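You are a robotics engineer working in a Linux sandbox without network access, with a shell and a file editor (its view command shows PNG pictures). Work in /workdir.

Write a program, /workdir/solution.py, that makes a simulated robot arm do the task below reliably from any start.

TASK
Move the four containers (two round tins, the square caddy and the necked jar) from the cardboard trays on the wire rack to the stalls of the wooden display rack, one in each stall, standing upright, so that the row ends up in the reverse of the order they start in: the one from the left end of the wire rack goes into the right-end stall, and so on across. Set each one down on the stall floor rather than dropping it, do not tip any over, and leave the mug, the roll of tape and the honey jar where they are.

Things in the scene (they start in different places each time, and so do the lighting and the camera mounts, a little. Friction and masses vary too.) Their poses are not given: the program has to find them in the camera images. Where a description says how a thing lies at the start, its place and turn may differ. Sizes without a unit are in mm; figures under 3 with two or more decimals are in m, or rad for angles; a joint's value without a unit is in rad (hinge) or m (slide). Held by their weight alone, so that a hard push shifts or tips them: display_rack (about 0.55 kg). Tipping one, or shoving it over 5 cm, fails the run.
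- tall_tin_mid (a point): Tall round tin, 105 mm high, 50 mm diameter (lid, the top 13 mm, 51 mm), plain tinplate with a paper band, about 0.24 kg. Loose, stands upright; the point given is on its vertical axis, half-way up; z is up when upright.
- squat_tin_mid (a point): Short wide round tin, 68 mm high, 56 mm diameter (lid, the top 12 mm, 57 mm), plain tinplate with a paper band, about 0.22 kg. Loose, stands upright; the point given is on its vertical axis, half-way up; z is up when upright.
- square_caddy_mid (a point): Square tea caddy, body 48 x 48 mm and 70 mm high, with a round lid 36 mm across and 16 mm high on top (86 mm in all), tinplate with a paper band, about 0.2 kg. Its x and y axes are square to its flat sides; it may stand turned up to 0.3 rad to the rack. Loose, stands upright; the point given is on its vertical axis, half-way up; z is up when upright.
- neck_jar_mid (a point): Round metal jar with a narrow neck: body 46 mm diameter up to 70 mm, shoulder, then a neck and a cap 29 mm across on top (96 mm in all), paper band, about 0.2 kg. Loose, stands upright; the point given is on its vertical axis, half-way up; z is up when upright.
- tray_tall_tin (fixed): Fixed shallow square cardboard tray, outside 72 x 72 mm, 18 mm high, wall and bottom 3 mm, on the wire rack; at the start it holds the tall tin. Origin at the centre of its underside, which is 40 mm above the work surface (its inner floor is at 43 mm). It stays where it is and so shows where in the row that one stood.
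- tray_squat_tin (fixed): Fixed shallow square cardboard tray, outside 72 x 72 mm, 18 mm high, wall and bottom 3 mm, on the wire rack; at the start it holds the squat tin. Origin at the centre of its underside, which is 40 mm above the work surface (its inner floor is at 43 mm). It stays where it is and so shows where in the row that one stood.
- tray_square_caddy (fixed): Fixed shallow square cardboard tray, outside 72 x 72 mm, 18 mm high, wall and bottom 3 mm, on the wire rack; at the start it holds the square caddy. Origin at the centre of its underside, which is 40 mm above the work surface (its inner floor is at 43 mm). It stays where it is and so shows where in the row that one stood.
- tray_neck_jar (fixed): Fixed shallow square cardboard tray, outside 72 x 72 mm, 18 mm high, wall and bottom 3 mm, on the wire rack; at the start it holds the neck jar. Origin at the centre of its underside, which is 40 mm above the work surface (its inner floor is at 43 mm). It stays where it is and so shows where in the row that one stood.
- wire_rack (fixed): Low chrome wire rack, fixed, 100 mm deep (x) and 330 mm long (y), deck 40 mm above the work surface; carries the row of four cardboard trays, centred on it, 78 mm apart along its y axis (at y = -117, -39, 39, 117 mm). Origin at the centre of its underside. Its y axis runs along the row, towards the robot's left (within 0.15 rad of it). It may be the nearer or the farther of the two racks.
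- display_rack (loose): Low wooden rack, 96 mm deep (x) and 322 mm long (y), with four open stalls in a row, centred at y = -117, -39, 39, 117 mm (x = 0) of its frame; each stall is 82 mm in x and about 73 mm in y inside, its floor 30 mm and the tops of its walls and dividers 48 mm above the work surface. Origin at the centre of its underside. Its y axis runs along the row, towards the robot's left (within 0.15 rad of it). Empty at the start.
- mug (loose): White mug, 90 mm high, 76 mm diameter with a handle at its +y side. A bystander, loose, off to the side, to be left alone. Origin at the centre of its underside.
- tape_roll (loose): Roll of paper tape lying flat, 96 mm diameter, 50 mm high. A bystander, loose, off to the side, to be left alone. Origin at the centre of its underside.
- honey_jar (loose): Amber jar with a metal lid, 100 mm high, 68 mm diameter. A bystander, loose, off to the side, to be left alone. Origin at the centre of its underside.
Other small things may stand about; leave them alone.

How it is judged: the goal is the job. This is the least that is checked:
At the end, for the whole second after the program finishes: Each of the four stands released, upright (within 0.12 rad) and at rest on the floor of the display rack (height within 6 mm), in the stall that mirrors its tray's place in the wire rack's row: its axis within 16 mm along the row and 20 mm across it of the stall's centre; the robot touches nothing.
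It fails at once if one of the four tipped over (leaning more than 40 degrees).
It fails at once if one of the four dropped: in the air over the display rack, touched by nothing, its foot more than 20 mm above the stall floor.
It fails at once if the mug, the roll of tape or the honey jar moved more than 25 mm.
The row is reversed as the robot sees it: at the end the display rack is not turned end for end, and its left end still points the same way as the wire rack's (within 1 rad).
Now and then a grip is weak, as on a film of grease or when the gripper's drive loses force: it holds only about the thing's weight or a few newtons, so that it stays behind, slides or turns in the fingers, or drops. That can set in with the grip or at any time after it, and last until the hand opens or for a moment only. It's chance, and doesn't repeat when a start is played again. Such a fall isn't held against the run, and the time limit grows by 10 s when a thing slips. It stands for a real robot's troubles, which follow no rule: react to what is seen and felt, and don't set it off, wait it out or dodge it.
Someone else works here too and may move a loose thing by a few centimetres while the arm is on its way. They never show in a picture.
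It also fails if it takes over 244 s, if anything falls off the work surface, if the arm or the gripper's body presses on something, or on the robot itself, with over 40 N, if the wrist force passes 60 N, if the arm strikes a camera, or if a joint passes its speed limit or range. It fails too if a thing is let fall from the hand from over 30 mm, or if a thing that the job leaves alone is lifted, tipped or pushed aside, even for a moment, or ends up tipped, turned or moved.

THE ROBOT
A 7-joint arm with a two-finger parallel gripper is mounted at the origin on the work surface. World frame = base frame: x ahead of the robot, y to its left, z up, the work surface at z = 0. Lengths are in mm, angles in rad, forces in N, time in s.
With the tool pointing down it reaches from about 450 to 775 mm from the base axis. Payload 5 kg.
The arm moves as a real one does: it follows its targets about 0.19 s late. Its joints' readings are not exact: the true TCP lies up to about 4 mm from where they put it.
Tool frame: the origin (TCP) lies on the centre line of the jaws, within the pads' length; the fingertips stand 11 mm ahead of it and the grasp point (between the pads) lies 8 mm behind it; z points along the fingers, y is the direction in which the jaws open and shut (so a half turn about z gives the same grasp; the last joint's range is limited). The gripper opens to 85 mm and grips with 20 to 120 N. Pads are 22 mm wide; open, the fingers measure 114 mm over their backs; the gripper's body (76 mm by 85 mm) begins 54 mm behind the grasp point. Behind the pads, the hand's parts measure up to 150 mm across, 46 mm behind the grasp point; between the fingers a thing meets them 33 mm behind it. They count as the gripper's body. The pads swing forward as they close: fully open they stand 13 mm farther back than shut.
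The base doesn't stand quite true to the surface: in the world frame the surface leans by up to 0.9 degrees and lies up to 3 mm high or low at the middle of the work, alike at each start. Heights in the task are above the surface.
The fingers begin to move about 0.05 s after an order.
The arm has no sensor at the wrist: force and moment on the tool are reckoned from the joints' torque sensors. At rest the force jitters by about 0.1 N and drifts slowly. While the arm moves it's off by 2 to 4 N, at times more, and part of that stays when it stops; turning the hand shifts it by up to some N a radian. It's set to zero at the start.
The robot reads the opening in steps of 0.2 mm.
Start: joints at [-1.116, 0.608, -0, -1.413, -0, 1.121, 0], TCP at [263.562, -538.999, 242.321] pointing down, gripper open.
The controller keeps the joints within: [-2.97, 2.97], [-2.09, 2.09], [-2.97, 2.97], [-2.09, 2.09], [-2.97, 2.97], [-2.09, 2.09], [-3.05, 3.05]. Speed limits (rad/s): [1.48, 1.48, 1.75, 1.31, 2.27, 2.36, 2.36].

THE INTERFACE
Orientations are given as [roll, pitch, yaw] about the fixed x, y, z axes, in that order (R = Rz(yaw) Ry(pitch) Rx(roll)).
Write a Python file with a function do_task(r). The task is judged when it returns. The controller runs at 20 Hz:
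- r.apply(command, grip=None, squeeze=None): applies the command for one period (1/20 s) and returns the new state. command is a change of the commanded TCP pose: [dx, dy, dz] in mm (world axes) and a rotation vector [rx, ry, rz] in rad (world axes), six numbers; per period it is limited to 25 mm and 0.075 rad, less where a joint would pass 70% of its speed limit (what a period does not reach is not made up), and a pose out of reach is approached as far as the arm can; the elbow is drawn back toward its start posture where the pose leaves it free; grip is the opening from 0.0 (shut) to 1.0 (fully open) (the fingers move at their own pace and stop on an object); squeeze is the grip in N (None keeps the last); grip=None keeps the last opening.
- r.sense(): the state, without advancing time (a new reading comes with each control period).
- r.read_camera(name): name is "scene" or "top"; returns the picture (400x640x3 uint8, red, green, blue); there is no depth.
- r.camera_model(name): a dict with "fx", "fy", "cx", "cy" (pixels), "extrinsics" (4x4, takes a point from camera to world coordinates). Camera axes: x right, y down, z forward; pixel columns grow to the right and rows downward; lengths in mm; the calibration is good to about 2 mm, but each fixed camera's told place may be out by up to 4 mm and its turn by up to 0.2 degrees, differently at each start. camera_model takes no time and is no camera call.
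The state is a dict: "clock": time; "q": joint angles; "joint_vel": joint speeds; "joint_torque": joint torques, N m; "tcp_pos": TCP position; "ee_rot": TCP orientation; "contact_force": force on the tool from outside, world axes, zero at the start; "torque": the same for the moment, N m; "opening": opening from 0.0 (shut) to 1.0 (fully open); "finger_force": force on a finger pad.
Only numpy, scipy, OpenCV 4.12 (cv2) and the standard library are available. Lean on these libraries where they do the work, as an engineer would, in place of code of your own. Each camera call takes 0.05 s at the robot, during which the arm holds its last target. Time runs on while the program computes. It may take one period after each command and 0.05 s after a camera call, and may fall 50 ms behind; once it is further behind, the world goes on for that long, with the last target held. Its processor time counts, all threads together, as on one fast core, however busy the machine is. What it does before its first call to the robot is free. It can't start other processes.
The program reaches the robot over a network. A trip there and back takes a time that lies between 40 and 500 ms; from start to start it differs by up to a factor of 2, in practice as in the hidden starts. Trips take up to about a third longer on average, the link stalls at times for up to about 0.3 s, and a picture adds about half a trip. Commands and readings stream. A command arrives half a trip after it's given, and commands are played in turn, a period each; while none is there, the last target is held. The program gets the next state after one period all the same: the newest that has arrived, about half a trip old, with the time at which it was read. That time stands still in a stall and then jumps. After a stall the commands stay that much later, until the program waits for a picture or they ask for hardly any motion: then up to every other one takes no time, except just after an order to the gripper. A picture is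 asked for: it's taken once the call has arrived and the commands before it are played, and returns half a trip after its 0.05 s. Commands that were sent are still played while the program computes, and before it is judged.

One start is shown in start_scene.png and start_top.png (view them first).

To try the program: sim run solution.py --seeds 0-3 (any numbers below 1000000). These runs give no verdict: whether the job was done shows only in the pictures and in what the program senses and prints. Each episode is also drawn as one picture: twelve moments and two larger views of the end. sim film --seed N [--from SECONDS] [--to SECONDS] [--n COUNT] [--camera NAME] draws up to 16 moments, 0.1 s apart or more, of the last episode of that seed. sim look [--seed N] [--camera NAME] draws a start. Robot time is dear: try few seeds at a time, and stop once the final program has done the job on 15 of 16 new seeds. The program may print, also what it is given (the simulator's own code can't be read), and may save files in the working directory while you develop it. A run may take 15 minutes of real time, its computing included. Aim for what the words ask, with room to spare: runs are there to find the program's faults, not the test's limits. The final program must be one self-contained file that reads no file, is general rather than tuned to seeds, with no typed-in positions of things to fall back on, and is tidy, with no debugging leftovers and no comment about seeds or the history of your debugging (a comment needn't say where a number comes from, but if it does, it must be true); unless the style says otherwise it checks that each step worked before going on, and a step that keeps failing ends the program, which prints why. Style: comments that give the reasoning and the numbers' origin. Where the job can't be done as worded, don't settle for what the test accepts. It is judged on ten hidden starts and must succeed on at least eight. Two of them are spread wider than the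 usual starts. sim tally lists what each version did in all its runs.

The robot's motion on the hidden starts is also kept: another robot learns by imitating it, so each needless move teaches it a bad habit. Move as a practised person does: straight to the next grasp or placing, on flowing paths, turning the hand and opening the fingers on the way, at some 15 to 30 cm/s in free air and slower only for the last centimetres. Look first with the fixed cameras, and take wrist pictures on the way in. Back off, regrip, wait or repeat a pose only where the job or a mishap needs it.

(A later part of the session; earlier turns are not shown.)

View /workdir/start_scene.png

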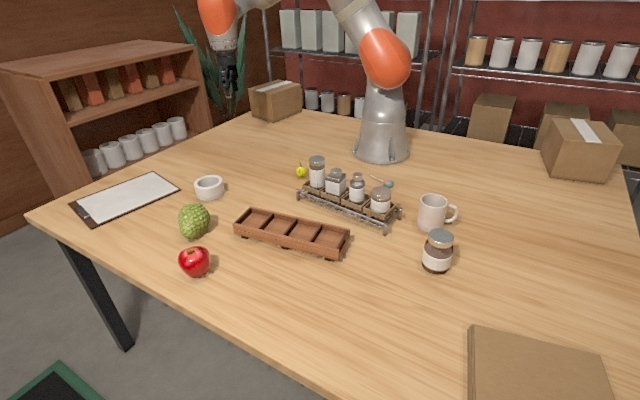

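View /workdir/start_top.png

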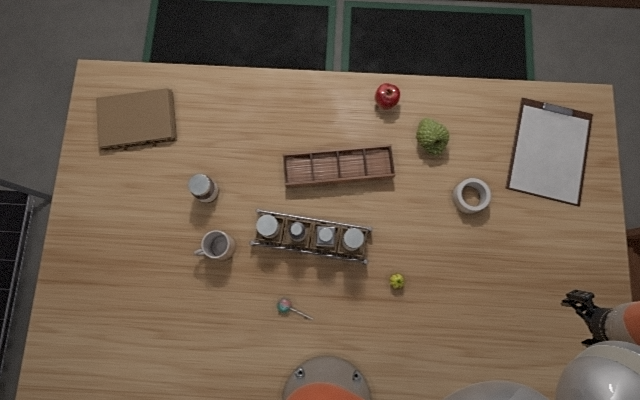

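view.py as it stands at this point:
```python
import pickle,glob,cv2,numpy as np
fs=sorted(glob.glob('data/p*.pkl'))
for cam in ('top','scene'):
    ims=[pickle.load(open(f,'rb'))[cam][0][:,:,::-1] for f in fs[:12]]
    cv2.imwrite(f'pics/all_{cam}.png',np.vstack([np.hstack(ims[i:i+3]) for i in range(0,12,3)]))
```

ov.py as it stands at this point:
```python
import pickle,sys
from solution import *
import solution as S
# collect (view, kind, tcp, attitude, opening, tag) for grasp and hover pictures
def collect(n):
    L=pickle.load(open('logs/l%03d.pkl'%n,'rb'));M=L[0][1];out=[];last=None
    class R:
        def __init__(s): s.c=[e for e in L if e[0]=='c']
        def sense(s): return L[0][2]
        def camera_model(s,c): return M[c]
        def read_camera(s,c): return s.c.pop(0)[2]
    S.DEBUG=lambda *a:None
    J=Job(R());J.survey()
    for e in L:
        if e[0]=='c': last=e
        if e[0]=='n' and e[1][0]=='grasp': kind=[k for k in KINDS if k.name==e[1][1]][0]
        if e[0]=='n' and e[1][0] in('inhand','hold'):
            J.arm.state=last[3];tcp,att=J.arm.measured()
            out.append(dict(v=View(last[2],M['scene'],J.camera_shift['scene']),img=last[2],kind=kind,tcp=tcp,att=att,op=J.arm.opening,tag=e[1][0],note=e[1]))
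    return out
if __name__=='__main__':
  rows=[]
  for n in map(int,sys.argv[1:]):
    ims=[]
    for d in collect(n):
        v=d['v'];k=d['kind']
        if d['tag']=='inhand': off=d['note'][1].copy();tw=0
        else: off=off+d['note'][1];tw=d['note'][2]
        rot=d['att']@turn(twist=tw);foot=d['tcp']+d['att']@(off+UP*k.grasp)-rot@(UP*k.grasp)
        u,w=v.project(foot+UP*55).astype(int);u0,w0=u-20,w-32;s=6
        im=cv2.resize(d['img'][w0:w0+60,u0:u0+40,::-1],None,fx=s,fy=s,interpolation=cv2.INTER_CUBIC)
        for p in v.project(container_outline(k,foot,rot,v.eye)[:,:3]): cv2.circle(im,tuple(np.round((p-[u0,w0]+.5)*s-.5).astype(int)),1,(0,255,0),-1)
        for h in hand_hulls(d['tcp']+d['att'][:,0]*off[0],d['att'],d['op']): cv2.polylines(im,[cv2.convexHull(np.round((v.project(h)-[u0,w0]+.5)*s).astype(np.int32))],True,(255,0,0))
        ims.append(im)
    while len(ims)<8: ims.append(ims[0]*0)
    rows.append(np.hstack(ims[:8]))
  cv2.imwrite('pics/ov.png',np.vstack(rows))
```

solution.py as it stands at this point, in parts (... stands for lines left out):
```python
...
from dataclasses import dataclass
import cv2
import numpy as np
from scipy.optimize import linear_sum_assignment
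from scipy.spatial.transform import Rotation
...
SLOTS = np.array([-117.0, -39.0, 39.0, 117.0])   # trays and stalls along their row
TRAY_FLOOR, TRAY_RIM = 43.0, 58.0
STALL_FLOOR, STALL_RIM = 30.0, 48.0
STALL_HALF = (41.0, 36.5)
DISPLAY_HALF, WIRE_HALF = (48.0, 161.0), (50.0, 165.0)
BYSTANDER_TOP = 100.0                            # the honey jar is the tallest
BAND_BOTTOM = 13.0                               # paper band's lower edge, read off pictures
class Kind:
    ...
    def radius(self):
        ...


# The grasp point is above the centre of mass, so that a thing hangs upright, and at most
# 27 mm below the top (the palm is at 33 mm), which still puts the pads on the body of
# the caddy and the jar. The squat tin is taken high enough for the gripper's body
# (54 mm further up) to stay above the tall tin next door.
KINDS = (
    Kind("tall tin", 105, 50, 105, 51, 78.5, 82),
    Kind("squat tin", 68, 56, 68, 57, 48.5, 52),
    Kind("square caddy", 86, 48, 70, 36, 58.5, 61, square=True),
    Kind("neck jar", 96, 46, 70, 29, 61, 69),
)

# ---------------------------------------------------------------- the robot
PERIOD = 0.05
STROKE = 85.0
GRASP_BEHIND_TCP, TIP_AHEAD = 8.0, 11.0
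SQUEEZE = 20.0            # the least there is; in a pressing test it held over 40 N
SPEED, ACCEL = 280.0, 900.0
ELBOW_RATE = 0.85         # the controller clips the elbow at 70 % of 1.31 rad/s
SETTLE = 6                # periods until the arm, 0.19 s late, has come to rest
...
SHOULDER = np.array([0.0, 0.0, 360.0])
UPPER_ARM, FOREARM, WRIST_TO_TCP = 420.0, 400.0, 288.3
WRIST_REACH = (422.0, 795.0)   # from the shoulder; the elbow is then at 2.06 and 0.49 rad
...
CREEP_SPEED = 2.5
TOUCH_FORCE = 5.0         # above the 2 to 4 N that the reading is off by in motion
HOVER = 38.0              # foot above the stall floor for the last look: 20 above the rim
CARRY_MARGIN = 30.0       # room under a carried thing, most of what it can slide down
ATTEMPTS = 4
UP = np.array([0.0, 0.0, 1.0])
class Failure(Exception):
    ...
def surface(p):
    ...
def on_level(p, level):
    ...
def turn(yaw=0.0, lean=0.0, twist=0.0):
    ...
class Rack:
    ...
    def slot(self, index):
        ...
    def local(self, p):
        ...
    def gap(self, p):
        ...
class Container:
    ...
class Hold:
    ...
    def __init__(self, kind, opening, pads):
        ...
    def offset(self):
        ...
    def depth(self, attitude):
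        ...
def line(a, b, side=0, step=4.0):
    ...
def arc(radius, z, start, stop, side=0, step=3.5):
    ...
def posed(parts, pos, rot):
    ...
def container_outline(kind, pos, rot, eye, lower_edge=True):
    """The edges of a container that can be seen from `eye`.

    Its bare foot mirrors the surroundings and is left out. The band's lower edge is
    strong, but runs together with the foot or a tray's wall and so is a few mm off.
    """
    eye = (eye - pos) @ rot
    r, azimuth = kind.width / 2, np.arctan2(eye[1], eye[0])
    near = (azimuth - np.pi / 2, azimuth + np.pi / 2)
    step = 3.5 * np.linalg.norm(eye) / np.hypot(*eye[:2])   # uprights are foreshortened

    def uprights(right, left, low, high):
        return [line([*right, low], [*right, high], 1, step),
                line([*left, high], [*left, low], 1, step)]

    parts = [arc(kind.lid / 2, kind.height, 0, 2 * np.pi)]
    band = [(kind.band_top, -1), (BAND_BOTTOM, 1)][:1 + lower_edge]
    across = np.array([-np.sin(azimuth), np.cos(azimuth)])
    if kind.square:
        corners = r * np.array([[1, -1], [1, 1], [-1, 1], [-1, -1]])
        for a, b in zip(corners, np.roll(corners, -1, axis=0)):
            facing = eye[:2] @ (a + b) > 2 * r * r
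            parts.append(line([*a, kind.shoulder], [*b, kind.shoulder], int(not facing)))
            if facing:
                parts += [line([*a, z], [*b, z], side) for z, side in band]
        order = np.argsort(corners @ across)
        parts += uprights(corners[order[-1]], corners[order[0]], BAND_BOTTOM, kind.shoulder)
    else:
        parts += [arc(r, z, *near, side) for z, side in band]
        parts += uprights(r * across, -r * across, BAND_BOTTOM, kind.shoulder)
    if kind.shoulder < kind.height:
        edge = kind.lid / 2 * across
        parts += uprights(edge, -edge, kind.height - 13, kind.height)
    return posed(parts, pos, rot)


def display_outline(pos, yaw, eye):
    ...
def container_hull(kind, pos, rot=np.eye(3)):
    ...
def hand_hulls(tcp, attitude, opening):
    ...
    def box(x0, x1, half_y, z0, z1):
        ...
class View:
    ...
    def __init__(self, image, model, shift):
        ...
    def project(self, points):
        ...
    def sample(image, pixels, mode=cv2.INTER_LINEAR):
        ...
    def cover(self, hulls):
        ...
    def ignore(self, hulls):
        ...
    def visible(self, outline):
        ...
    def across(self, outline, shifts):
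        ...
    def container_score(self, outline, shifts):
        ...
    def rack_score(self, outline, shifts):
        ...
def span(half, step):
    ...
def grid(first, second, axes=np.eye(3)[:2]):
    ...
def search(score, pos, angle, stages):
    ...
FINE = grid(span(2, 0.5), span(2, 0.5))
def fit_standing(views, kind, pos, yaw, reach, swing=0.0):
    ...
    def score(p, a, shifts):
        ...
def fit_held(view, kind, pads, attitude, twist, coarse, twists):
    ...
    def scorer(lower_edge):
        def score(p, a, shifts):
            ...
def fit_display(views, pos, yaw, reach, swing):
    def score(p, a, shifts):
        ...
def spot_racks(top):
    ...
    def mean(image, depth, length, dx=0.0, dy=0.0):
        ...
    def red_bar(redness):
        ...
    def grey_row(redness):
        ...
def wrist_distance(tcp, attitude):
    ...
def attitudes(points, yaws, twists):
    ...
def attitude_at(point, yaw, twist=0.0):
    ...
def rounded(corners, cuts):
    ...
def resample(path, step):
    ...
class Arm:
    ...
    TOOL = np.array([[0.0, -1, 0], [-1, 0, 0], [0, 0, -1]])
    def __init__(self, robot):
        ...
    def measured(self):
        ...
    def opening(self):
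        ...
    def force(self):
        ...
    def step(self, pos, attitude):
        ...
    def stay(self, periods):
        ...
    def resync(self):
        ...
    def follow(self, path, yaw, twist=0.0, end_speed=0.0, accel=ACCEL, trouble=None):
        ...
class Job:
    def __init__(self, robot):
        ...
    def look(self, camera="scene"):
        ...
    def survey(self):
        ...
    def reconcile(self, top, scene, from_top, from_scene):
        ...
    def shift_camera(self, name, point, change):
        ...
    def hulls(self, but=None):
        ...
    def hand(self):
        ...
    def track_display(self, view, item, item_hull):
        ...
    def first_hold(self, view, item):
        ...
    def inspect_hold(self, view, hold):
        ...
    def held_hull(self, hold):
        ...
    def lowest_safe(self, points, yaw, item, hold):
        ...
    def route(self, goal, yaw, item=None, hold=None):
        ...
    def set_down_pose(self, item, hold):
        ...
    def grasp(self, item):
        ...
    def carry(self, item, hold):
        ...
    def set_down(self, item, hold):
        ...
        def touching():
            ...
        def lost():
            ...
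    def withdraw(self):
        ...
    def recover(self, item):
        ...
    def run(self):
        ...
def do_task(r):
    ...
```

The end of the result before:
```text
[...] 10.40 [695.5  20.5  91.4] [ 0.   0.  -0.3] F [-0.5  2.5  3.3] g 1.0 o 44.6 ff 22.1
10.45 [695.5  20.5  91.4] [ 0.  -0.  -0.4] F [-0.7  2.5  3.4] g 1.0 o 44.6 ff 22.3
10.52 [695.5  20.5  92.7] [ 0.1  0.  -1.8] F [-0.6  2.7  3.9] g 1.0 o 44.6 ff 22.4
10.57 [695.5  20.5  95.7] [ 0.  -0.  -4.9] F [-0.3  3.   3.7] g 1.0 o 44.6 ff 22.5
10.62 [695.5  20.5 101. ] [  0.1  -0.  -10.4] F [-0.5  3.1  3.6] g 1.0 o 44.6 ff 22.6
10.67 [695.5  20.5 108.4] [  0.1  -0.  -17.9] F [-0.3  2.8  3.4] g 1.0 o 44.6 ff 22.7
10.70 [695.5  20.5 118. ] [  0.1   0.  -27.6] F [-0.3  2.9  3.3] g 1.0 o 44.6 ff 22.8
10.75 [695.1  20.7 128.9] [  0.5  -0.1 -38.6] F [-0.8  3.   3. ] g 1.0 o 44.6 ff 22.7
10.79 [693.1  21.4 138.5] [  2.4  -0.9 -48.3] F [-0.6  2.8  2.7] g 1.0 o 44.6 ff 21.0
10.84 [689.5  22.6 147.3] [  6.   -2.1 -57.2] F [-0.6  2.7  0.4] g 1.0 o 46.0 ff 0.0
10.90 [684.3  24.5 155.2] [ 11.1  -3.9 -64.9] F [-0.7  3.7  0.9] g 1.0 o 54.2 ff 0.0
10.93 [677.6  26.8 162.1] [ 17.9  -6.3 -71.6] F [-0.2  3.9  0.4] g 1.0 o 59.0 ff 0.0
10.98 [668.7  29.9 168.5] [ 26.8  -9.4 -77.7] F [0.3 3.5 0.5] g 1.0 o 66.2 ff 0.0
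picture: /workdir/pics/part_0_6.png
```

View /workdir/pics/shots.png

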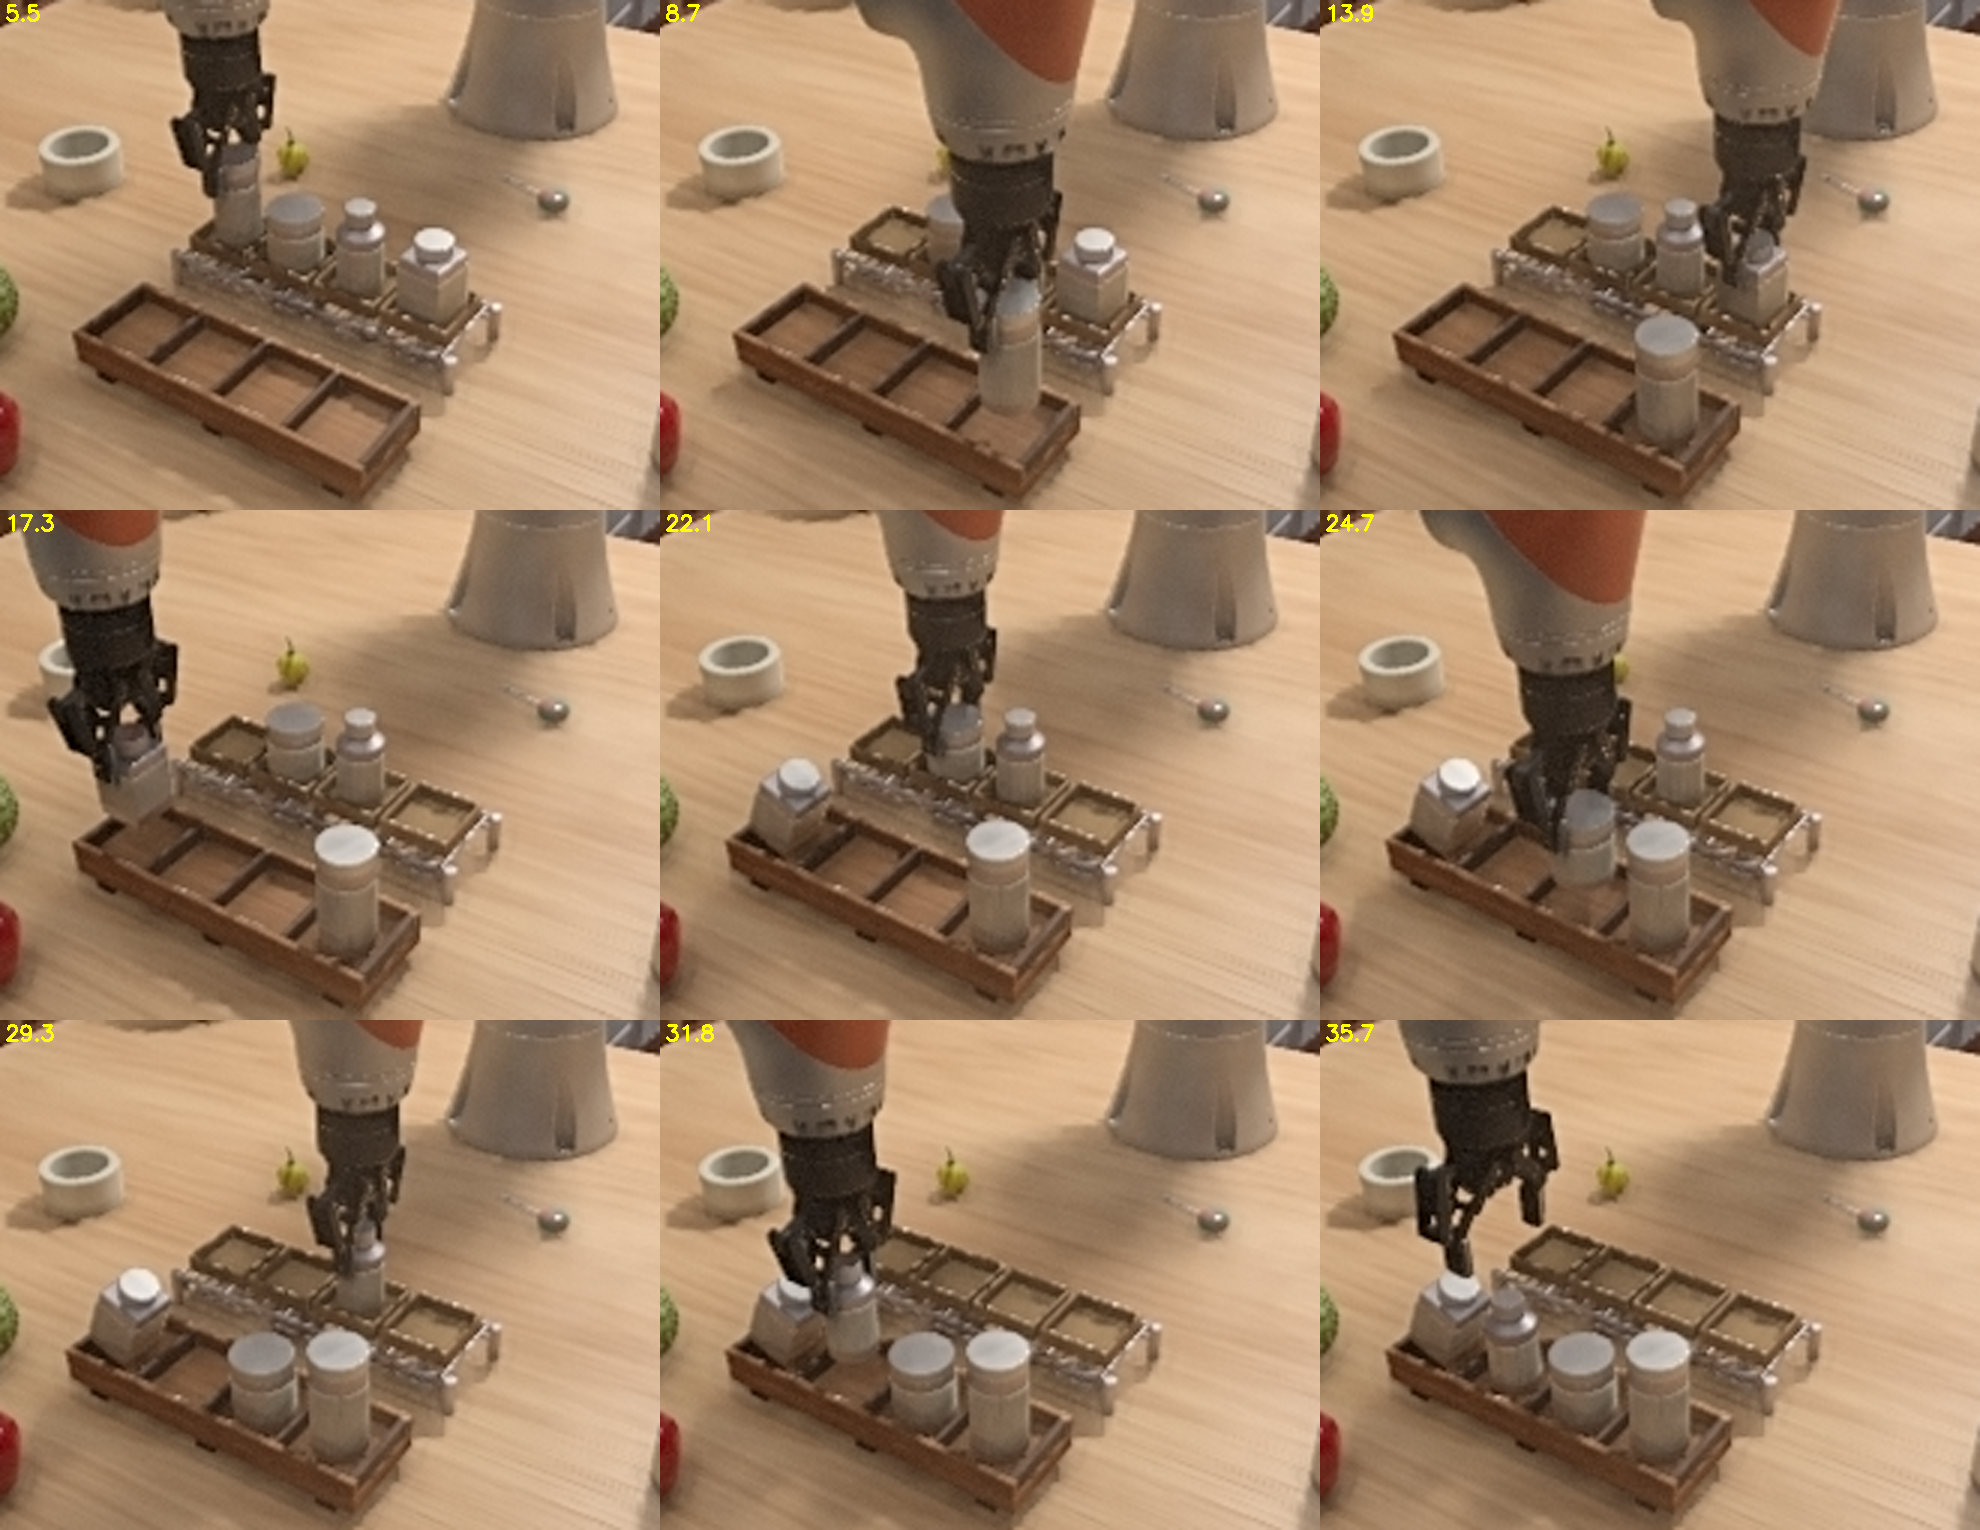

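```bash
cd /workdir; cat > ff.py <<'E'
import pickle,sys,numpy as np
for n in sys.argv[1:]:
  L=pickle.load(open('logs/l%03d.pkl'%int(n),'rb'));on=False
  for e in L[1:]:
    s=e[-1]
    if e[0]=='n' and e[1][0]=='grasp': on=True;rows=[];name=e[1][1];last=None;t0=s['clock']
    if on and e[0]=='n' and e[1][0]=='hold': rows.append('|%.1f hold %.1f|'%(s['clock']-t0,e[1][1][2]))
    if on and e[0] in 'ac':
        cur=(round(s['opening']*85,1),s['finger_force'])
        if last is None or cur[0]!=last[0] or abs(cur[1]-last[1])>.25: rows.append('%.1f:%.1f/%.1f'%(s['clock']-t0,*cur));last=cur
    if on and e[0]=='n' and e[1][0] in('touch','recover'): on=False;print(n,name[:5],'touch',np.round(e[1][1],1) if e[1][0]=='touch' else 'REC',' '.join(rows))
E
python3 ff.py 11 15 16 20 17
```

```text
11 squat touch -2.5 0.2:55.9/20.0 0.7:55.9/20.4 0.7:55.6/21.6 0.9:55.9/12.7 0.9:55.6/21.8 |3.5 hold -11.0|
11 squar touch 0.0 0.2:47.5/22.2 0.6:47.5/21.3 |2.9 hold -2.5| 5.2:47.5/23.0
11 tall  touch 0.1 0.2:50.1/20.2 0.6:50.1/20.9 0.7:50.1/21.1 |3.0 hold -1.5| 5.2:50.1/21.6
11 neck  touch 0.1 0.2:44.8/21.2 0.7:44.8/20.9 |2.5 hold -2.5| 4.6:44.8/21.5
15 tall  touch 0.3 0.2:50.1/19.9 0.8:50.1/21.1 |3.3 hold 2.5|
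15 squar touch 12.6 0.2:47.7/20.2 0.7:47.7/19.9 0.9:47.7/21.0 |3.4 hold 2.0| 5.2:47.5/18.2
15 squat touch 4.0 0.2:55.9/18.8 0.7:55.9/19.6 0.8:55.6/21.7 1.2:55.9/16.5 1.3:55.6/21.6 |2.6 hold -1.0| 4.1:55.6/22.9
15 neck  touch 0.1 0.2:45.0/19.5 0.8:45.0/20.7 |2.6 hold 1.5|
16 neck  touch 2.5 0.2:44.8/20.1 0.7:44.8/20.8 1.6:44.6/20.3 1.8:44.6/20.5 |3.1 hold -2.0| 4.8:44.6/20.9 4.9:44.6/21.2 5.0:44.6/21.5 5.1:44.6/21.8
16 tall  touch -0.1 0.1:50.1/19.6 0.7:50.1/21.2 0.7:49.9/21.3 |3.2 hold 2.5| 5.1:50.1/21.4 5.3:50.1/21.2
16 squar touch 0.1 0.2:47.5/21.2 0.7:47.5/20.6 0.7:47.5/21.0 |2.7 hold 2.0| 4.7:47.5/21.4 4.8:47.5/21.7
16 squat touch 0.1 0.2:55.9/18.7 0.7:55.9/20.0 0.7:55.6/21.7 |2.8 hold 2.0| 5.0:55.6/21.9
20 neck  touch 2.4 0.2:44.8/13.3 0.2:44.8/12.6 0.6:44.8/12.3 0.7:44.8/11.7 0.7:44.8/10.8 0.8:44.8/9.4 0.8:44.8/5.8 0.9:43.8/23.5 |3.4 hold -11.5| 5.6:43.8/23.8
20 squat touch 0.1 0.2:55.9/18.7 0.6:55.9/19.4 0.7:55.6/21.8 |2.9 hold 1.5| 4.9:55.6/22.0
20 tall  touch 0.2 0.2:50.1/19.6 0.6:50.1/20.6 0.6:49.9/21.4 |2.9 hold 1.0|
20 squar touch 0.0 0.2:47.5/20.7 0.7:47.5/21.0 |2.3 hold 3.0| 4.3:47.5/21.3 4.3:47.5/21.9
17 tall  touch 0.3 0.2:50.1/19.5 0.6:50.1/21.2 |2.7 hold 1.5| 4.7:50.1/21.4
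17 neck  touch -0.1 0.2:44.8/22.4 0.5:44.8/22.1 0.5:44.6/20.9 |3.2 hold -0.5| 5.4:44.8/21.5
17 squat touch 0.2 0.2:55.9/18.5 0.5:55.6/21.7 |2.2 hold 3.5| 4.0:55.6/22.0
17 squar touch -0.0 0.2:47.7/20.9 0.5:47.5/20.9 |2.7 hold 1.5| 4.6:47.5/21.3 4.7:47.5/21.6
```

```bash
cd /workdir; cat > cal.py <<'E'
import pickle,glob
import solution as S
from solution import *
S.DEBUG=lambda *a:None
zs=np.arange(-6,6.1,.25);acc={}
for f in sorted(glob.glob('data/p*.pkl')):
    d=pickle.load(open(f,'rb'))
    class R:
        def sense(s): return d['s']
        def camera_model(s,c): return d[c+'_m']
        def read_camera(s,c): return d[c][1]
    J=Job(R());J.survey();top,v=J.look('top'),J.look('scene')
    for c in J.containers:
        k=c.kind;p,a,_=fit_standing([top],k,c.pos,c.yaw,2,.12)
        E=container_outline(k,p,turn(a),v.eye);z=E[:,2]-p[2];flat=abs(E[:,5])<.5
        for nm,h in (('lid',k.height),('top',k.band_top),('bot',BAND_BOTTOM)):
            sc=v.container_score(E[flat&(abs(z-h)<1.5)],np.outer(zs,UP));acc.setdefault((k.name,nm),[]).append(sc)
for key,a in acc.items():
    a=np.array(a);print(key,zs[a.mean(0).argmax()],np.percentile(zs[a.argmax(1)],[15,50,85]),a.mean(0).max().round(2))
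E
python3 cal.py
cat > bench.py <<'E'
import sys,pickle,os
from ov import *
import solution as S
TRUE={(11,0):8.5,(15,2):4.5,(16,0):2.5,(20,0):13.9}
rows=[];X=[]
for n in range(9,21):
    D=collect(n);xs=[]
    for i in range(4):
        g,h=D[2*i],D[2*i+1];k=g['kind'];v=g['v'];att=g['att'];tcp=g['tcp']
        v.ignore(hand_hulls(tcp,att,g['op']))
        yaw=np.arctan2(att[1,0],att[0,0])
        p0=on_level(tcp,43)+UP*k.width/2*np.hypot(*att[:2,2])+att@UP*k.grasp
        if n<13: p0[2]+=0
        pads,_,s1=fit_held(v,k,p0,att,0.,(span(12,2),span(12,2),turn(yaw).T[[1,0]]),[0.])
        gr=(pads-tcp)@att;xs.append((KINDS.index(k),gr[0]))
        v=h['v'];att=h['att'];tcp=h['tcp'];v.ignore(hand_hulls(tcp,att,h['op']))
        A=(span(12,2),np.arange(-46.,5,2),att.T[1:])
        p1,_,s2=fit_held(v,k,tcp+att@gr,att,0.,A,[0.]);p2,tw,s3=fit_held(v,k,tcp+att@gr,att,0.,A,span(.32,.08))
        c=(p1-tcp)@att-gr;c[2]+=TRUE.get((n,i),0);rows.append([n,i,KINDS.index(k),c[1],c[2],s1,s2,tw,s3/s2])
    m=np.mean([x for _,x in xs]);X+=[(k,x-m) for k,x in xs]
r=np.array(rows);X=np.array(X);np.set_printoptions(precision=2,suppress=True,linewidth=200)
print('dy,dz mean',r[:,3:5].mean(0),'sd',r[:,3:5].std(0),'max',abs(r[:,3:5]).max(0),'twist sd',r[:,7].std(),'gain max',r[:,8].max(),'min score',r[:,5:7].min(0))
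for k in range(4): print(KINDS[k].name,'x',X[X[:,0]==k,1].mean().round(2),X[X[:,0]==k,1].std().round(2),'dz',r[r[:,2]==k,4].mean().round(2),r[r[:,2]==k,4].std().round(2))
print(r[(abs(r[:,3])>3)|(abs(r[:,4]-r[:,4].mean())>2.5)|(r[:,8]>1.15)])
E
python3 bench.py
```

```text
('tall tin', 'lid') -1.5 [-2.55   -1.25    0.3125] 0.3
('tall tin', 'top') 0.25 [-0.0125  0.5     1.    ] 0.3
('tall tin', 'bot') 2.0 [0.9875 2.125  2.8   ] 0.42
('square caddy', 'lid') -1.75 [-3.025 -1.375  0.775] 0.26
('square caddy', 'top') -0.5 [-1.  -0.5  0. ] 0.27
('square caddy', 'bot') 1.0 [0.25   1.125  2.0125] 0.45
('squat tin', 'lid') -1.0 [-1.5125 -0.875  -0.4875] 0.36
('squat tin', 'top') 0.25 [-0.0125  0.125   0.5125] 0.28
('squat tin', 'bot') 0.5 [-0.275   1.      2.2625] 0.36
('neck jar', 'lid') -1.25 [-2.5125 -0.75   -0.2375] 0.26
('neck jar', 'top') -0.5 [-0.775 -0.375  0.   ] 0.26
('neck jar', 'bot') 1.0 [0.225  1.25   2.0125] 0.43
dy,dz mean [0.25 1.49] sd [2.3  1.75] max [7.5 4.5] twist sd 0.05537122196793405 gain max 1.231014370918274 min score [0.07 0.08]
tall tin x -1.13 1.48 dz 1.75 1.83
squat tin x 0.09 0.85 dz 1.71 1.45
square caddy x 0.87 1.26 dz 1.75 2.11
neck jar x 0.17 1.24 dz 0.74 1.28
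[[ 9.    1.    1.    3.    4.    0.18  0.25 -0.04  1.  ]
 [ 9.    2.    0.    0.5   4.5   0.19  0.21  0.    1.  ]
 [10.    0.    0.    0.   -2.    0.28  0.23  0.02  1.  ]
 [10.    2.    3.   -0.5  -1.5   0.33  0.26  0.    1.  ]
 [11.    0.    1.   -4.    1.    0.2   0.19  0.06  1.02]
 [11.    1.    2.    1.5  -1.5   0.22  0.17  0.04  1.  ]
 [11.    2.    0.   -4.   -0.5   0.24  0.16  0.08  1.09]
 [12.    2.    2.    0.5  -3.    0.15  0.17 -0.02  1.  ]
 [15.    0.    0.    5.5   2.5   0.13  0.16  0.    1.  ]
 [15.    1.    2.   -5.    3.5   0.11  0.08  0.18  1.11]
 [15.    2.    1.    2.5   4.    0.15  0.19 -0.04  1.  ]
 [16.    1.    0.    7.5   4.    0.2   0.12 -0.1   1.09]
 [17.    0.    0.    3.5   2.    0.1   0.16  0.    1.  ]
 [17.    1.    3.    5.    2.    0.1   0.1  -0.08  1.23]
 [18.    0.    0.   -4.    2.    0.17  0.19  0.06  1.  ]
 [18.    2.    2.    1.5   4.    0.15  0.11  0.08  1.13]
 [19.    3.    0.   -0.    4.    0.15  0.15  0.04  1.  ]]
```

```bash
cd /workdir; cat > fing.py <<'E'
from ov import *
Z,Y=np.meshgrid(np.arange(70,-30,-.4),np.arange(-30,30,.4),indexing='ij');rows=[]
for n in (9,10,11,15,17):
    ims=[]
    for d in collect(n):
        P=np.dstack([np.full_like(Y,d['op']/2+7),Y,Z])@d['att'].T+d['tcp']
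        im=d['v'].sample(d['img'],d['v'].project(P),cv2.INTER_CUBIC)[...,::-1];im=(255*(im/255.)**.6).astype(np.uint8).copy()
        for y in (-10,0,10):
            for z in (-10,0,10,30): cv2.circle(im,(int((y+30)/.4),int((70-z)/.4)),1,(0,255,0),-1)
        ims.append(im)
    rows.append(np.hstack(ims))
cv2.imwrite('pics/fing.png',np.vstack(rows))
E
python3 fing.py
```

View /workdir/pics/fing.png

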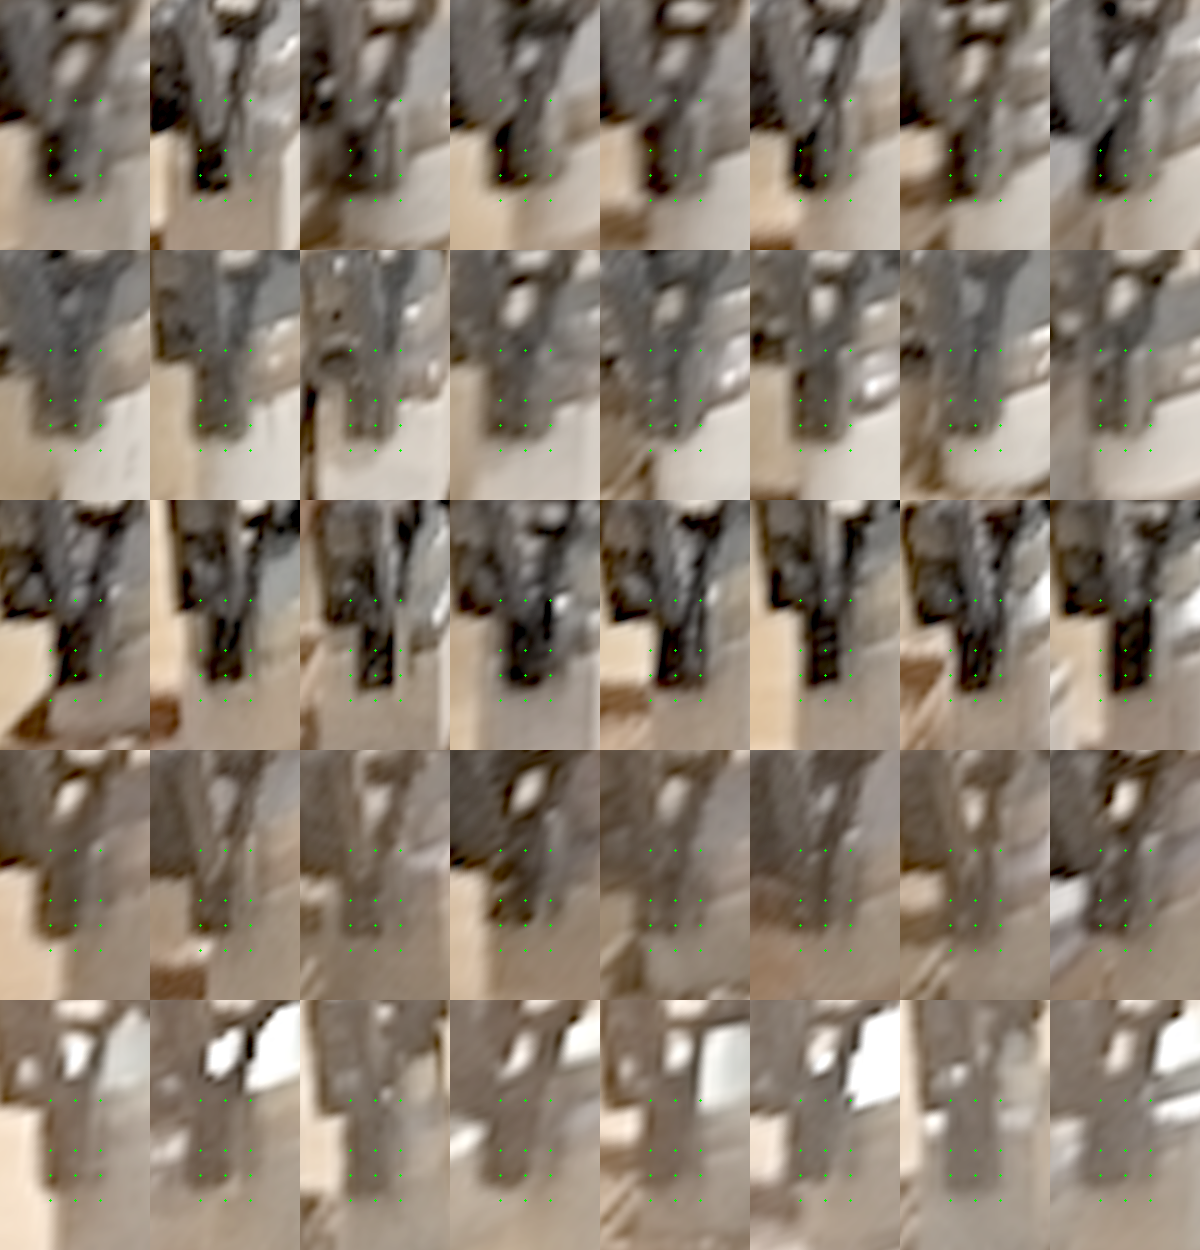

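```bash
cd /workdir; python3 - <<'E'
s=open('solution.py').read()
s=s.replace('105, 51, 78.5, 82','105, 51, 79, 82').replace('57, 48.5, 52','57, 49, 52').replace('36, 58.5, 61','36, 58, 61').replace('29, 61, 69','29, 60.5, 69')
s=s.replace("band = [(kind.band_top, -1), (BAND_BOTTOM, 1)]","band = [(kind.band_top, -2), (BAND_BOTTOM, 2)]")
open('solution.py','w').write(s)
E
cat > bench2.py <<'E'
import sys,pickle,os,itertools
from ov import *
import solution as S
TRUE={(11,0):8.5,(15,2):4.5,(16,0):2.5,(20,0):13.9}
DD={n:collect(n) for n in range(9,21)}
def run():
  rows=[];X=[]
  for n,D in DD.items():
    xs=[]
    for i in range(4):
        g,h=D[2*i],D[2*i+1];k=g['kind'];v=g['v'];att=g['att'];tcp=g['tcp']
        v.ignore(hand_hulls(tcp,att,g['op']))
        yaw=np.arctan2(att[1,0],att[0,0])
        p0=on_level(tcp,43)+UP*k.width/2*np.hypot(*att[:2,2])+att@UP*k.grasp
        pads,_,s1=fit_held(v,k,p0,att,0.,(span(12,2),span(12,2),turn(yaw).T[[1,0]]),[0.])
        gr=(pads-tcp)@att;xs.append((KINDS.index(k),gr[0]));d0=h['tcp']-tcp
        v=h['v'];att=h['att'];tcp=h['tcp'];v.ignore(hand_hulls(tcp,att,h['op']))
        A=(span(12,2),np.arange(-46.,5,2),att.T[1:])
        p1,_,s2=fit_held(v,k,tcp+att@gr,att,0.,A,[0.]);p2,tw,s3=fit_held(v,k,tcp+att@gr,att,0.,A,span(.24,.08))
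        c=(p1-tcp)@att-gr;c[2]+=TRUE.get((n,i),0);rows.append([c[1],c[2],s1,s2,tw,s3/s2,gr[1],*d0[:2]])
    m=np.mean([x for _,x in xs]);X+=[(k,x-m) for k,x in xs]
  r=np.array(rows);X=np.array(X);np.set_printoptions(precision=2,suppress=True,linewidth=200)
  A=np.c_[np.ones(len(r)),r[:,7:]/100];co=np.linalg.lstsq(A,r[:,:2],rcond=None)[0]
  print('mean',r[:,:2].mean(0),'sd',r[:,:2].std(0),'max',abs(r[:,:2]-r[:,:2].mean(0)).max(0),'tw %.3f gain %.2f xsd %.2f ysd %.2f'%(r[:,4].std(),r[:,5].max(),X[:,1].std(),r[:,6].std()),'res',(r[:,:2]-A@co).std(0),co.T[:,1:].ravel())
def mk(wr,wb,wu,c,lid=1):
    def sc(self,o,sh):
        b,r,e=self.across(o,sh);s=o[:,6].astype(np.float32);band=abs(s)==2;s=np.sign(s)
        step=(wr*r-wb*b*band)*s
        out=step/np.sqrt(abs(step)+c)
        size=np.sqrt(e+.06**2);u=(2*(b*b+r*r)-e)/(size*np.sqrt(size))
        return (out+u*np.where(s==0,lid,wu)).mean(1)
    return sc
run()
for a in [(1,1,0,.06),(1,1,.5,.06),(2,1,0,.06),(2,1,.5,.06),(1,1,0,.02),(2,1,0,.06,.3),(2,1,.3,.06,.3),(2,2,.3,.02,.5),(2,.5,0,.2,.3)]:
    View.container_score=mk(*a);print(a,end=' ');run()
E
python3 bench2.py
```

```text
mean [0.11 1.47] sd [2.26 1.73] max [7.39 3.47] tw 0.056 gain 1.16 xsd 1.41 ysd 1.37 res [2.14 1.39] [ 0.37 -0.22  0.59  0.01]
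(1, 1, 0, 0.06) mean [-0.16  0.02] sd [2.78 7.56] max [ 8.34 48.02] tw 0.080 gain 1.35 xsd 1.15 ysd 1.59 res [2.62 7.22] [ 0.54 -0.03  0.16  1.17]
(1, 1, 0.5, 0.06) mean [-0.14  1.3 ] sd [2.14 1.61] max [7.86 3.3 ] tw 0.063 gain 1.25 xsd 0.99 ysd 1.07 res [2.07 1.21] [ 0.28 -0.12  0.61 -0.03]
(2, 1, 0, 0.06) mean [-0.03  0.04] sd [3.26 7.46] max [ 9.97 47.04] tw 0.088 gain 1.29 xsd 1.19 ysd 1.65 res [3.13 7.19] [ 0.49 -0.19  0.2   1.02]
(2, 1, 0.5, 0.06) mean [-0.01  0.14] sd [2.42 7.29] max [ 8.49 46.14] tw 0.067 gain 1.22 xsd 0.85 ysd 1.21 res [2.23 7.02] [ 0.53 -0.16  0.26  1.  ]
(1, 1, 0, 0.02) mean [0.01 0.87] sd [3.08 2.9 ] max [ 9.51 15.37] tw 0.081 gain 1.56 xsd 1.69 ysd 2.13 res [2.93 2.54] [ 0.51 -0.21  0.73  0.28]
(2, 1, 0, 0.06, 0.3) mean [-0.61 -0.85] sd [3.78 7.94] max [10.89 49.15] tw 0.107 gain 1.25 xsd 1.27 ysd 1.86 res [3.71 7.89] [0.14 0.35 0.1  0.42]
(2, 1, 0.3, 0.06, 0.3) mean [ 0.05 -0.93] sd [3.01 9.49] max [11.05 44.57] tw 0.088 gain 1.28 xsd 0.85 ysd 1.20 res [2.96 9.25] [ 0.3  -0.05 -0.15  1.12]
(2, 2, 0.3, 0.02, 0.5) mean [-0.27  0.71] sd [3.26 3.64] max [11.73 15.21] tw 0.091 gain 1.44 xsd 1.18 ysd 1.60 res [3.21 3.3 ] [0.14 0.25 0.64 0.53]
(2, 0.5, 0, 0.2, 0.3) mean [-0.22  0.04] sd [3.46 4.62] max [11.28 16.04] tw 0.105 gain 1.23 xsd 1.10 ysd 1.89 res [3.42 4.19] [0.26 0.15 1.04 0.32]
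```

```bash
cd /workdir; sed -i 's/if d\[.tag.\]==.inhand.: off=d\[.note.\]\[1\].copy();tw=0/if d["tag"]=="inhand": off=d["note"][1].copy()-UP*k.grasp;tw=0/' ov.py; python3 - <<'E'
s=open('/workdir/ov.py').read()
s=s.replace("            J.arm.state=last[3];tcp,att=J.arm.measured()\n","""            J.arm.state=last[3];tcp,att=J.arm.measured();sh=J.camera_shift['scene'].copy()
            if e[1][0]=='inhand' and __name__=='__main__':
                er=.6*e[1][1][0]*att[:,0]*[1,1,0];J.shift_camera('scene',tcp,-er);e=(e[0],(e[1][0],e[1][1]-[.6*e[1][1][0],0,0]))
""")
open('/workdir/ov.py','w').write(s)
E
python3 ov.py 15 16 17 18
```

View /workdir/pics/ov.png

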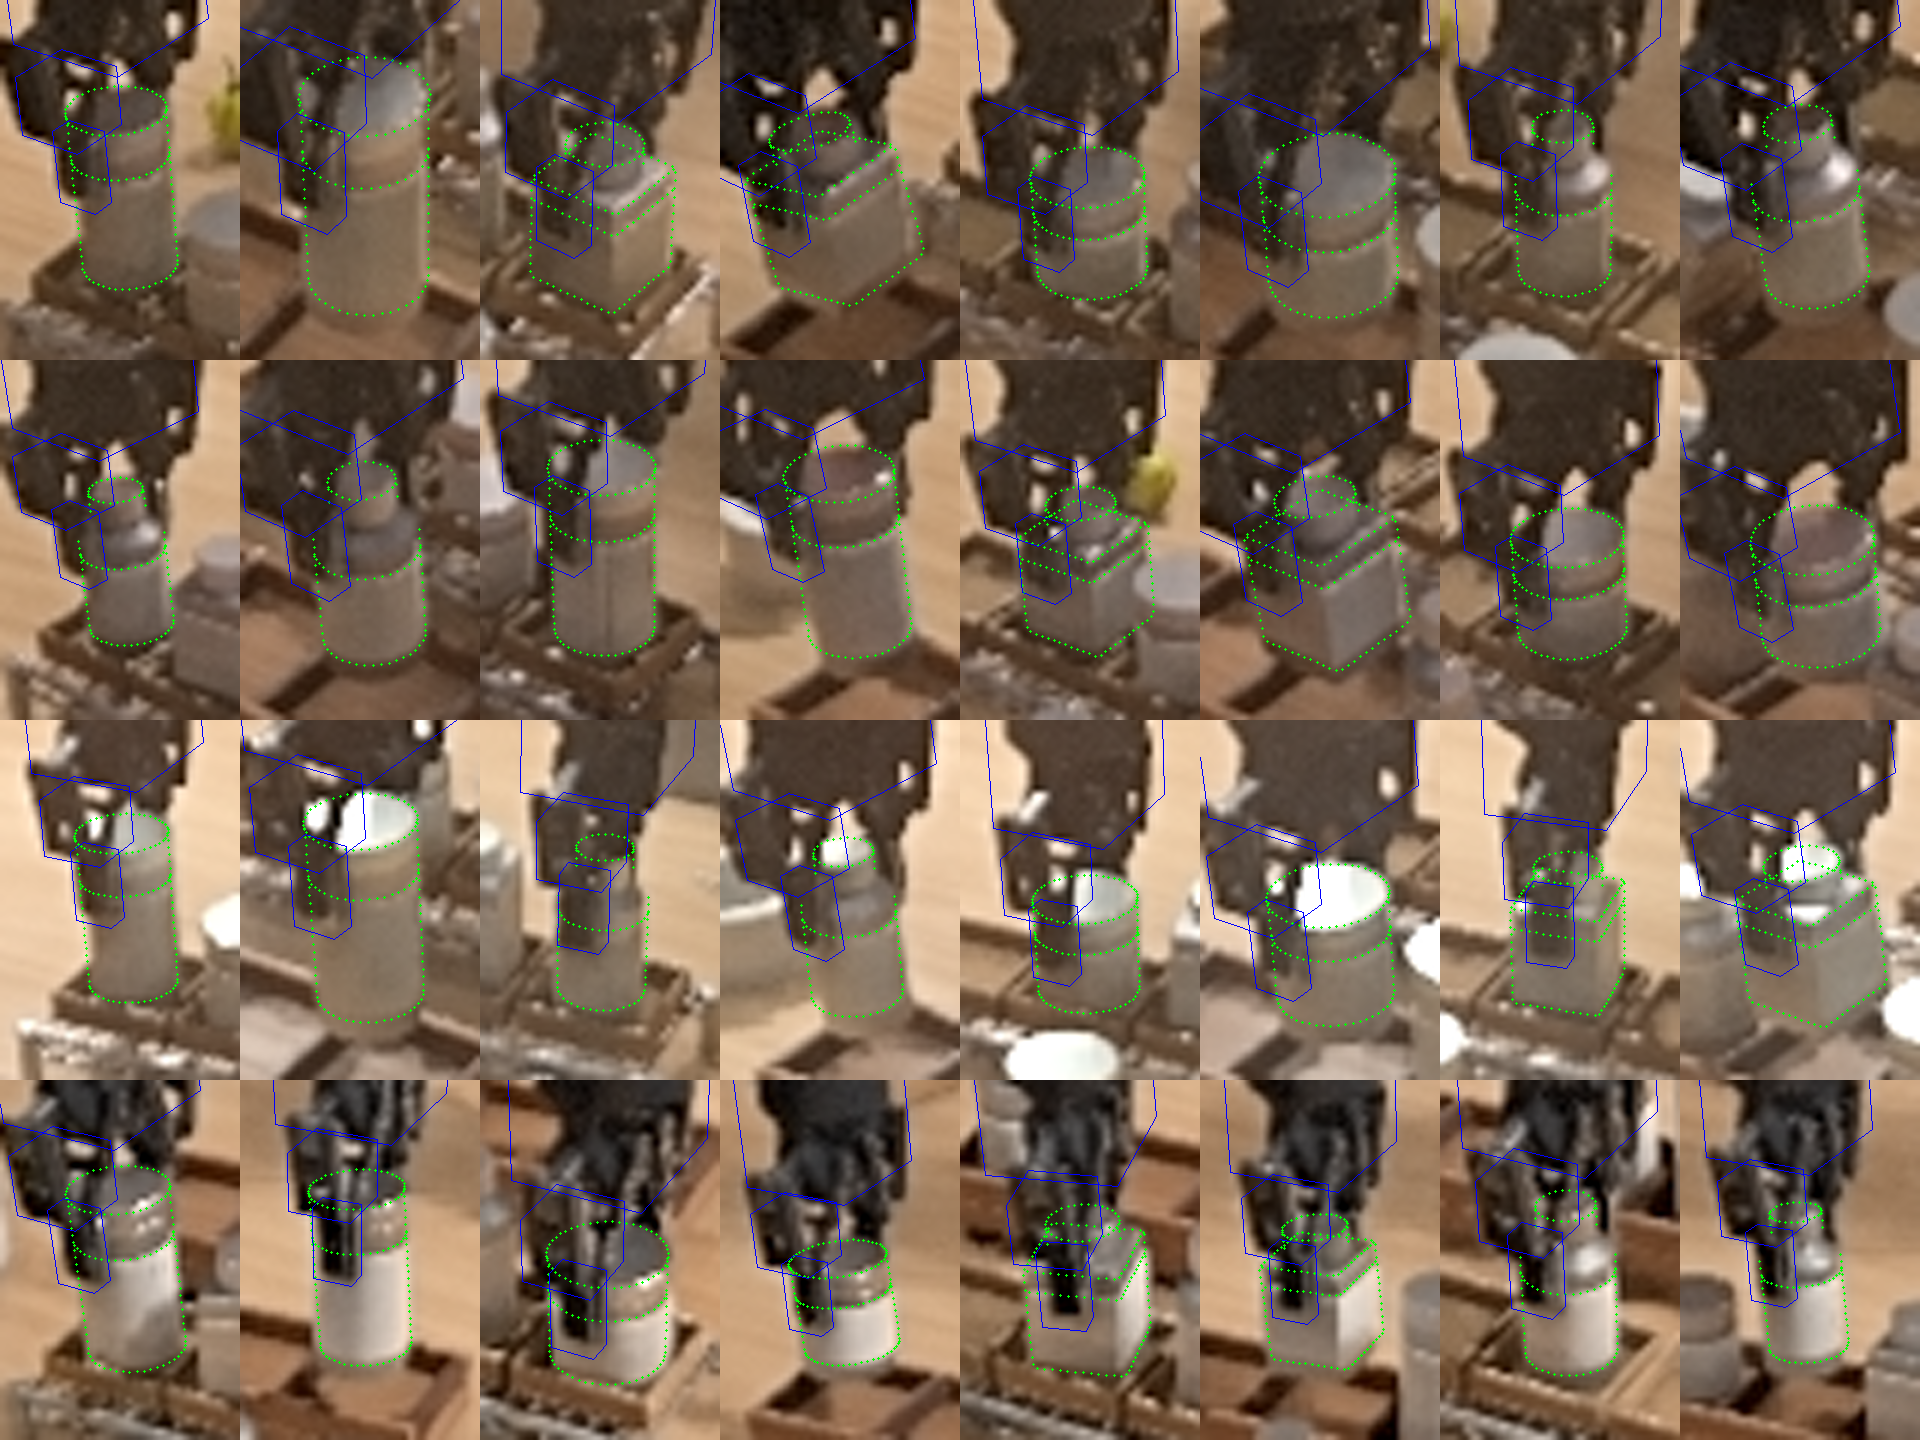

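```bash
cd /workdir; python3 - <<'E'
s=open('bench2.py').read()
s=s[:s.index('run()\nfor a in')]+'''
def regrad(v,img,sg,sr):
    rgb=img.astype(np.float32)+10
    chans=[cv2.cvtColor(rgb,cv2.COLOR_RGB2GRAY),rgb[...,0].copy(),rgb[...,1].copy()]
    G=[[cv2.Scharr(c,cv2.CV_32F,*d,scale=1/32)/cv2.GaussianBlur(c,(0,0),sg) for d in ((1,0),(0,1))] for c in chans]
    v.all_gradients=cv2.merge(G[0]+[4*cv2.GaussianBlur(G[1][i]-G[2][i],(0,0),sr) for i in (0,1)])
orig=View.container_score
for sg,sr in ((1.5,.6),(2.5,.6),(4,.6),(2.5,1.)):
  for D in DD.values():
    for d in D: regrad(d['v'],d['img'],sg,sr)
  for a in [None,(1,1,.5,.06),(1,1,1,.06),(1,.5,.7,.15,1.5)]:
    View.container_score=mk(*a) if a else orig;print(sg,sr,a,end=' ');run()
'''
s=s.replace(",'res',(r[:,:2]-A@co).std(0),co.T[:,1:].ravel())",",'res',(r[:,:2]-A@co).std(0))")
open('bench3.py','w').write(s)
E
python3 bench3.py
```

```text
1.5 0.6 None mean [0.29 1.63] sd [2.37 1.89] max [6.71 4.63] tw 0.055 gain 1.20 xsd 1.37 ysd 1.55 res [2.16 1.63]
1.5 0.6 (1, 1, 0.5, 0.06) mean [-0.09  1.22] sd [2.28 1.99] max [8.41 5.72] tw 0.056 gain 1.24 xsd 1.53 ysd 1.30 res [2.26 1.75]
1.5 0.6 (1, 1, 1, 0.06) mean [0.01 1.29] sd [2.25 1.78] max [8.01 5.79] tw 0.050 gain 1.29 xsd 1.42 ysd 1.18 res [2.25 1.6 ]
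1.5 0.6 (1, 0.5, 0.7, 0.15, 1.5) mean [0.15 1.52] sd [1.97 1.92] max [5.35 4.48] tw 0.053 gain 1.19 xsd 1.29 ysd 1.37 res [1.88 1.69]
2.5 0.6 None mean [0.3  1.53] sd [2.45 1.84] max [7.2  4.53] tw 0.049 gain 1.20 xsd 1.39 ysd 1.53 res [2.26 1.53]
2.5 0.6 (1, 1, 0.5, 0.06) mean [-0.16  1.09] sd [2.22 1.89] max [8.34 5.59] tw 0.058 gain 1.21 xsd 1.41 ysd 1.30 res [2.2  1.67]
2.5 0.6 (1, 1, 1, 0.06) mean [0.09 1.2 ] sd [2.37 1.78] max [8.09 5.7 ] tw 0.049 gain 1.26 xsd 1.46 ysd 1.33 res [2.36 1.59]
2.5 0.6 (1, 0.5, 0.7, 0.15, 1.5) mean [0.05 1.42] sd [2.01 1.82] max [5.45 4.58] tw 0.050 gain 1.17 xsd 1.14 ysd 1.40 res [1.9  1.57]
4 0.6 None mean [0.32 1.57] sd [2.36 1.77] max [6.68 4.57] tw 0.048 gain 1.20 xsd 1.22 ysd 1.51 res [2.19 1.49]
4 0.6 (1, 1, 0.5, 0.06) mean [-0.21  1.08] sd [2.21 1.83] max [8.29 5.58] tw 0.057 gain 1.20 xsd 1.42 ysd 1.31 res [2.2  1.65]
4 0.6 (1, 1, 1, 0.06) mean [0.07 1.19] sd [2.37 1.79] max [8.07 5.19] tw 0.049 gain 1.23 xsd 1.40 ysd 1.35 res [2.36 1.58]
4 0.6 (1, 0.5, 0.7, 0.15, 1.5) mean [0.03 1.42] sd [2.05 1.82] max [5.47 4.58] tw 0.049 gain 1.14 xsd 1.14 ysd 1.38 res [1.94 1.58]
2.5 1.0 None mean [0.17 1.52] sd [2.24 2.06] max [6.33 4.52] tw 0.056 gain 1.13 xsd 1.67 ysd 1.58 res [2.16 1.91]
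2.5 1.0 (1, 1, 0.5, 0.06) mean [-0.08  1.13] sd [2.29 1.78] max [8.42 5.63] tw 0.060 gain 1.26 xsd 1.50 ysd 1.47 res [2.27 1.57]
2.5 1.0 (1, 1, 1, 0.06) mean [0.18 1.24] sd [1.99 1.83] max [5.68 5.74] tw 0.052 gain 1.30 xsd 1.47 ysd 1.38 res [1.99 1.65]
2.5 1.0 (1, 0.5, 0.7, 0.15, 1.5) mean [0.11 1.43] sd [2.28 2.07] max [6.11 6.42] tw 0.050 gain 1.17 xsd 1.93 ysd 1.76 res [2.27 1.86]
```

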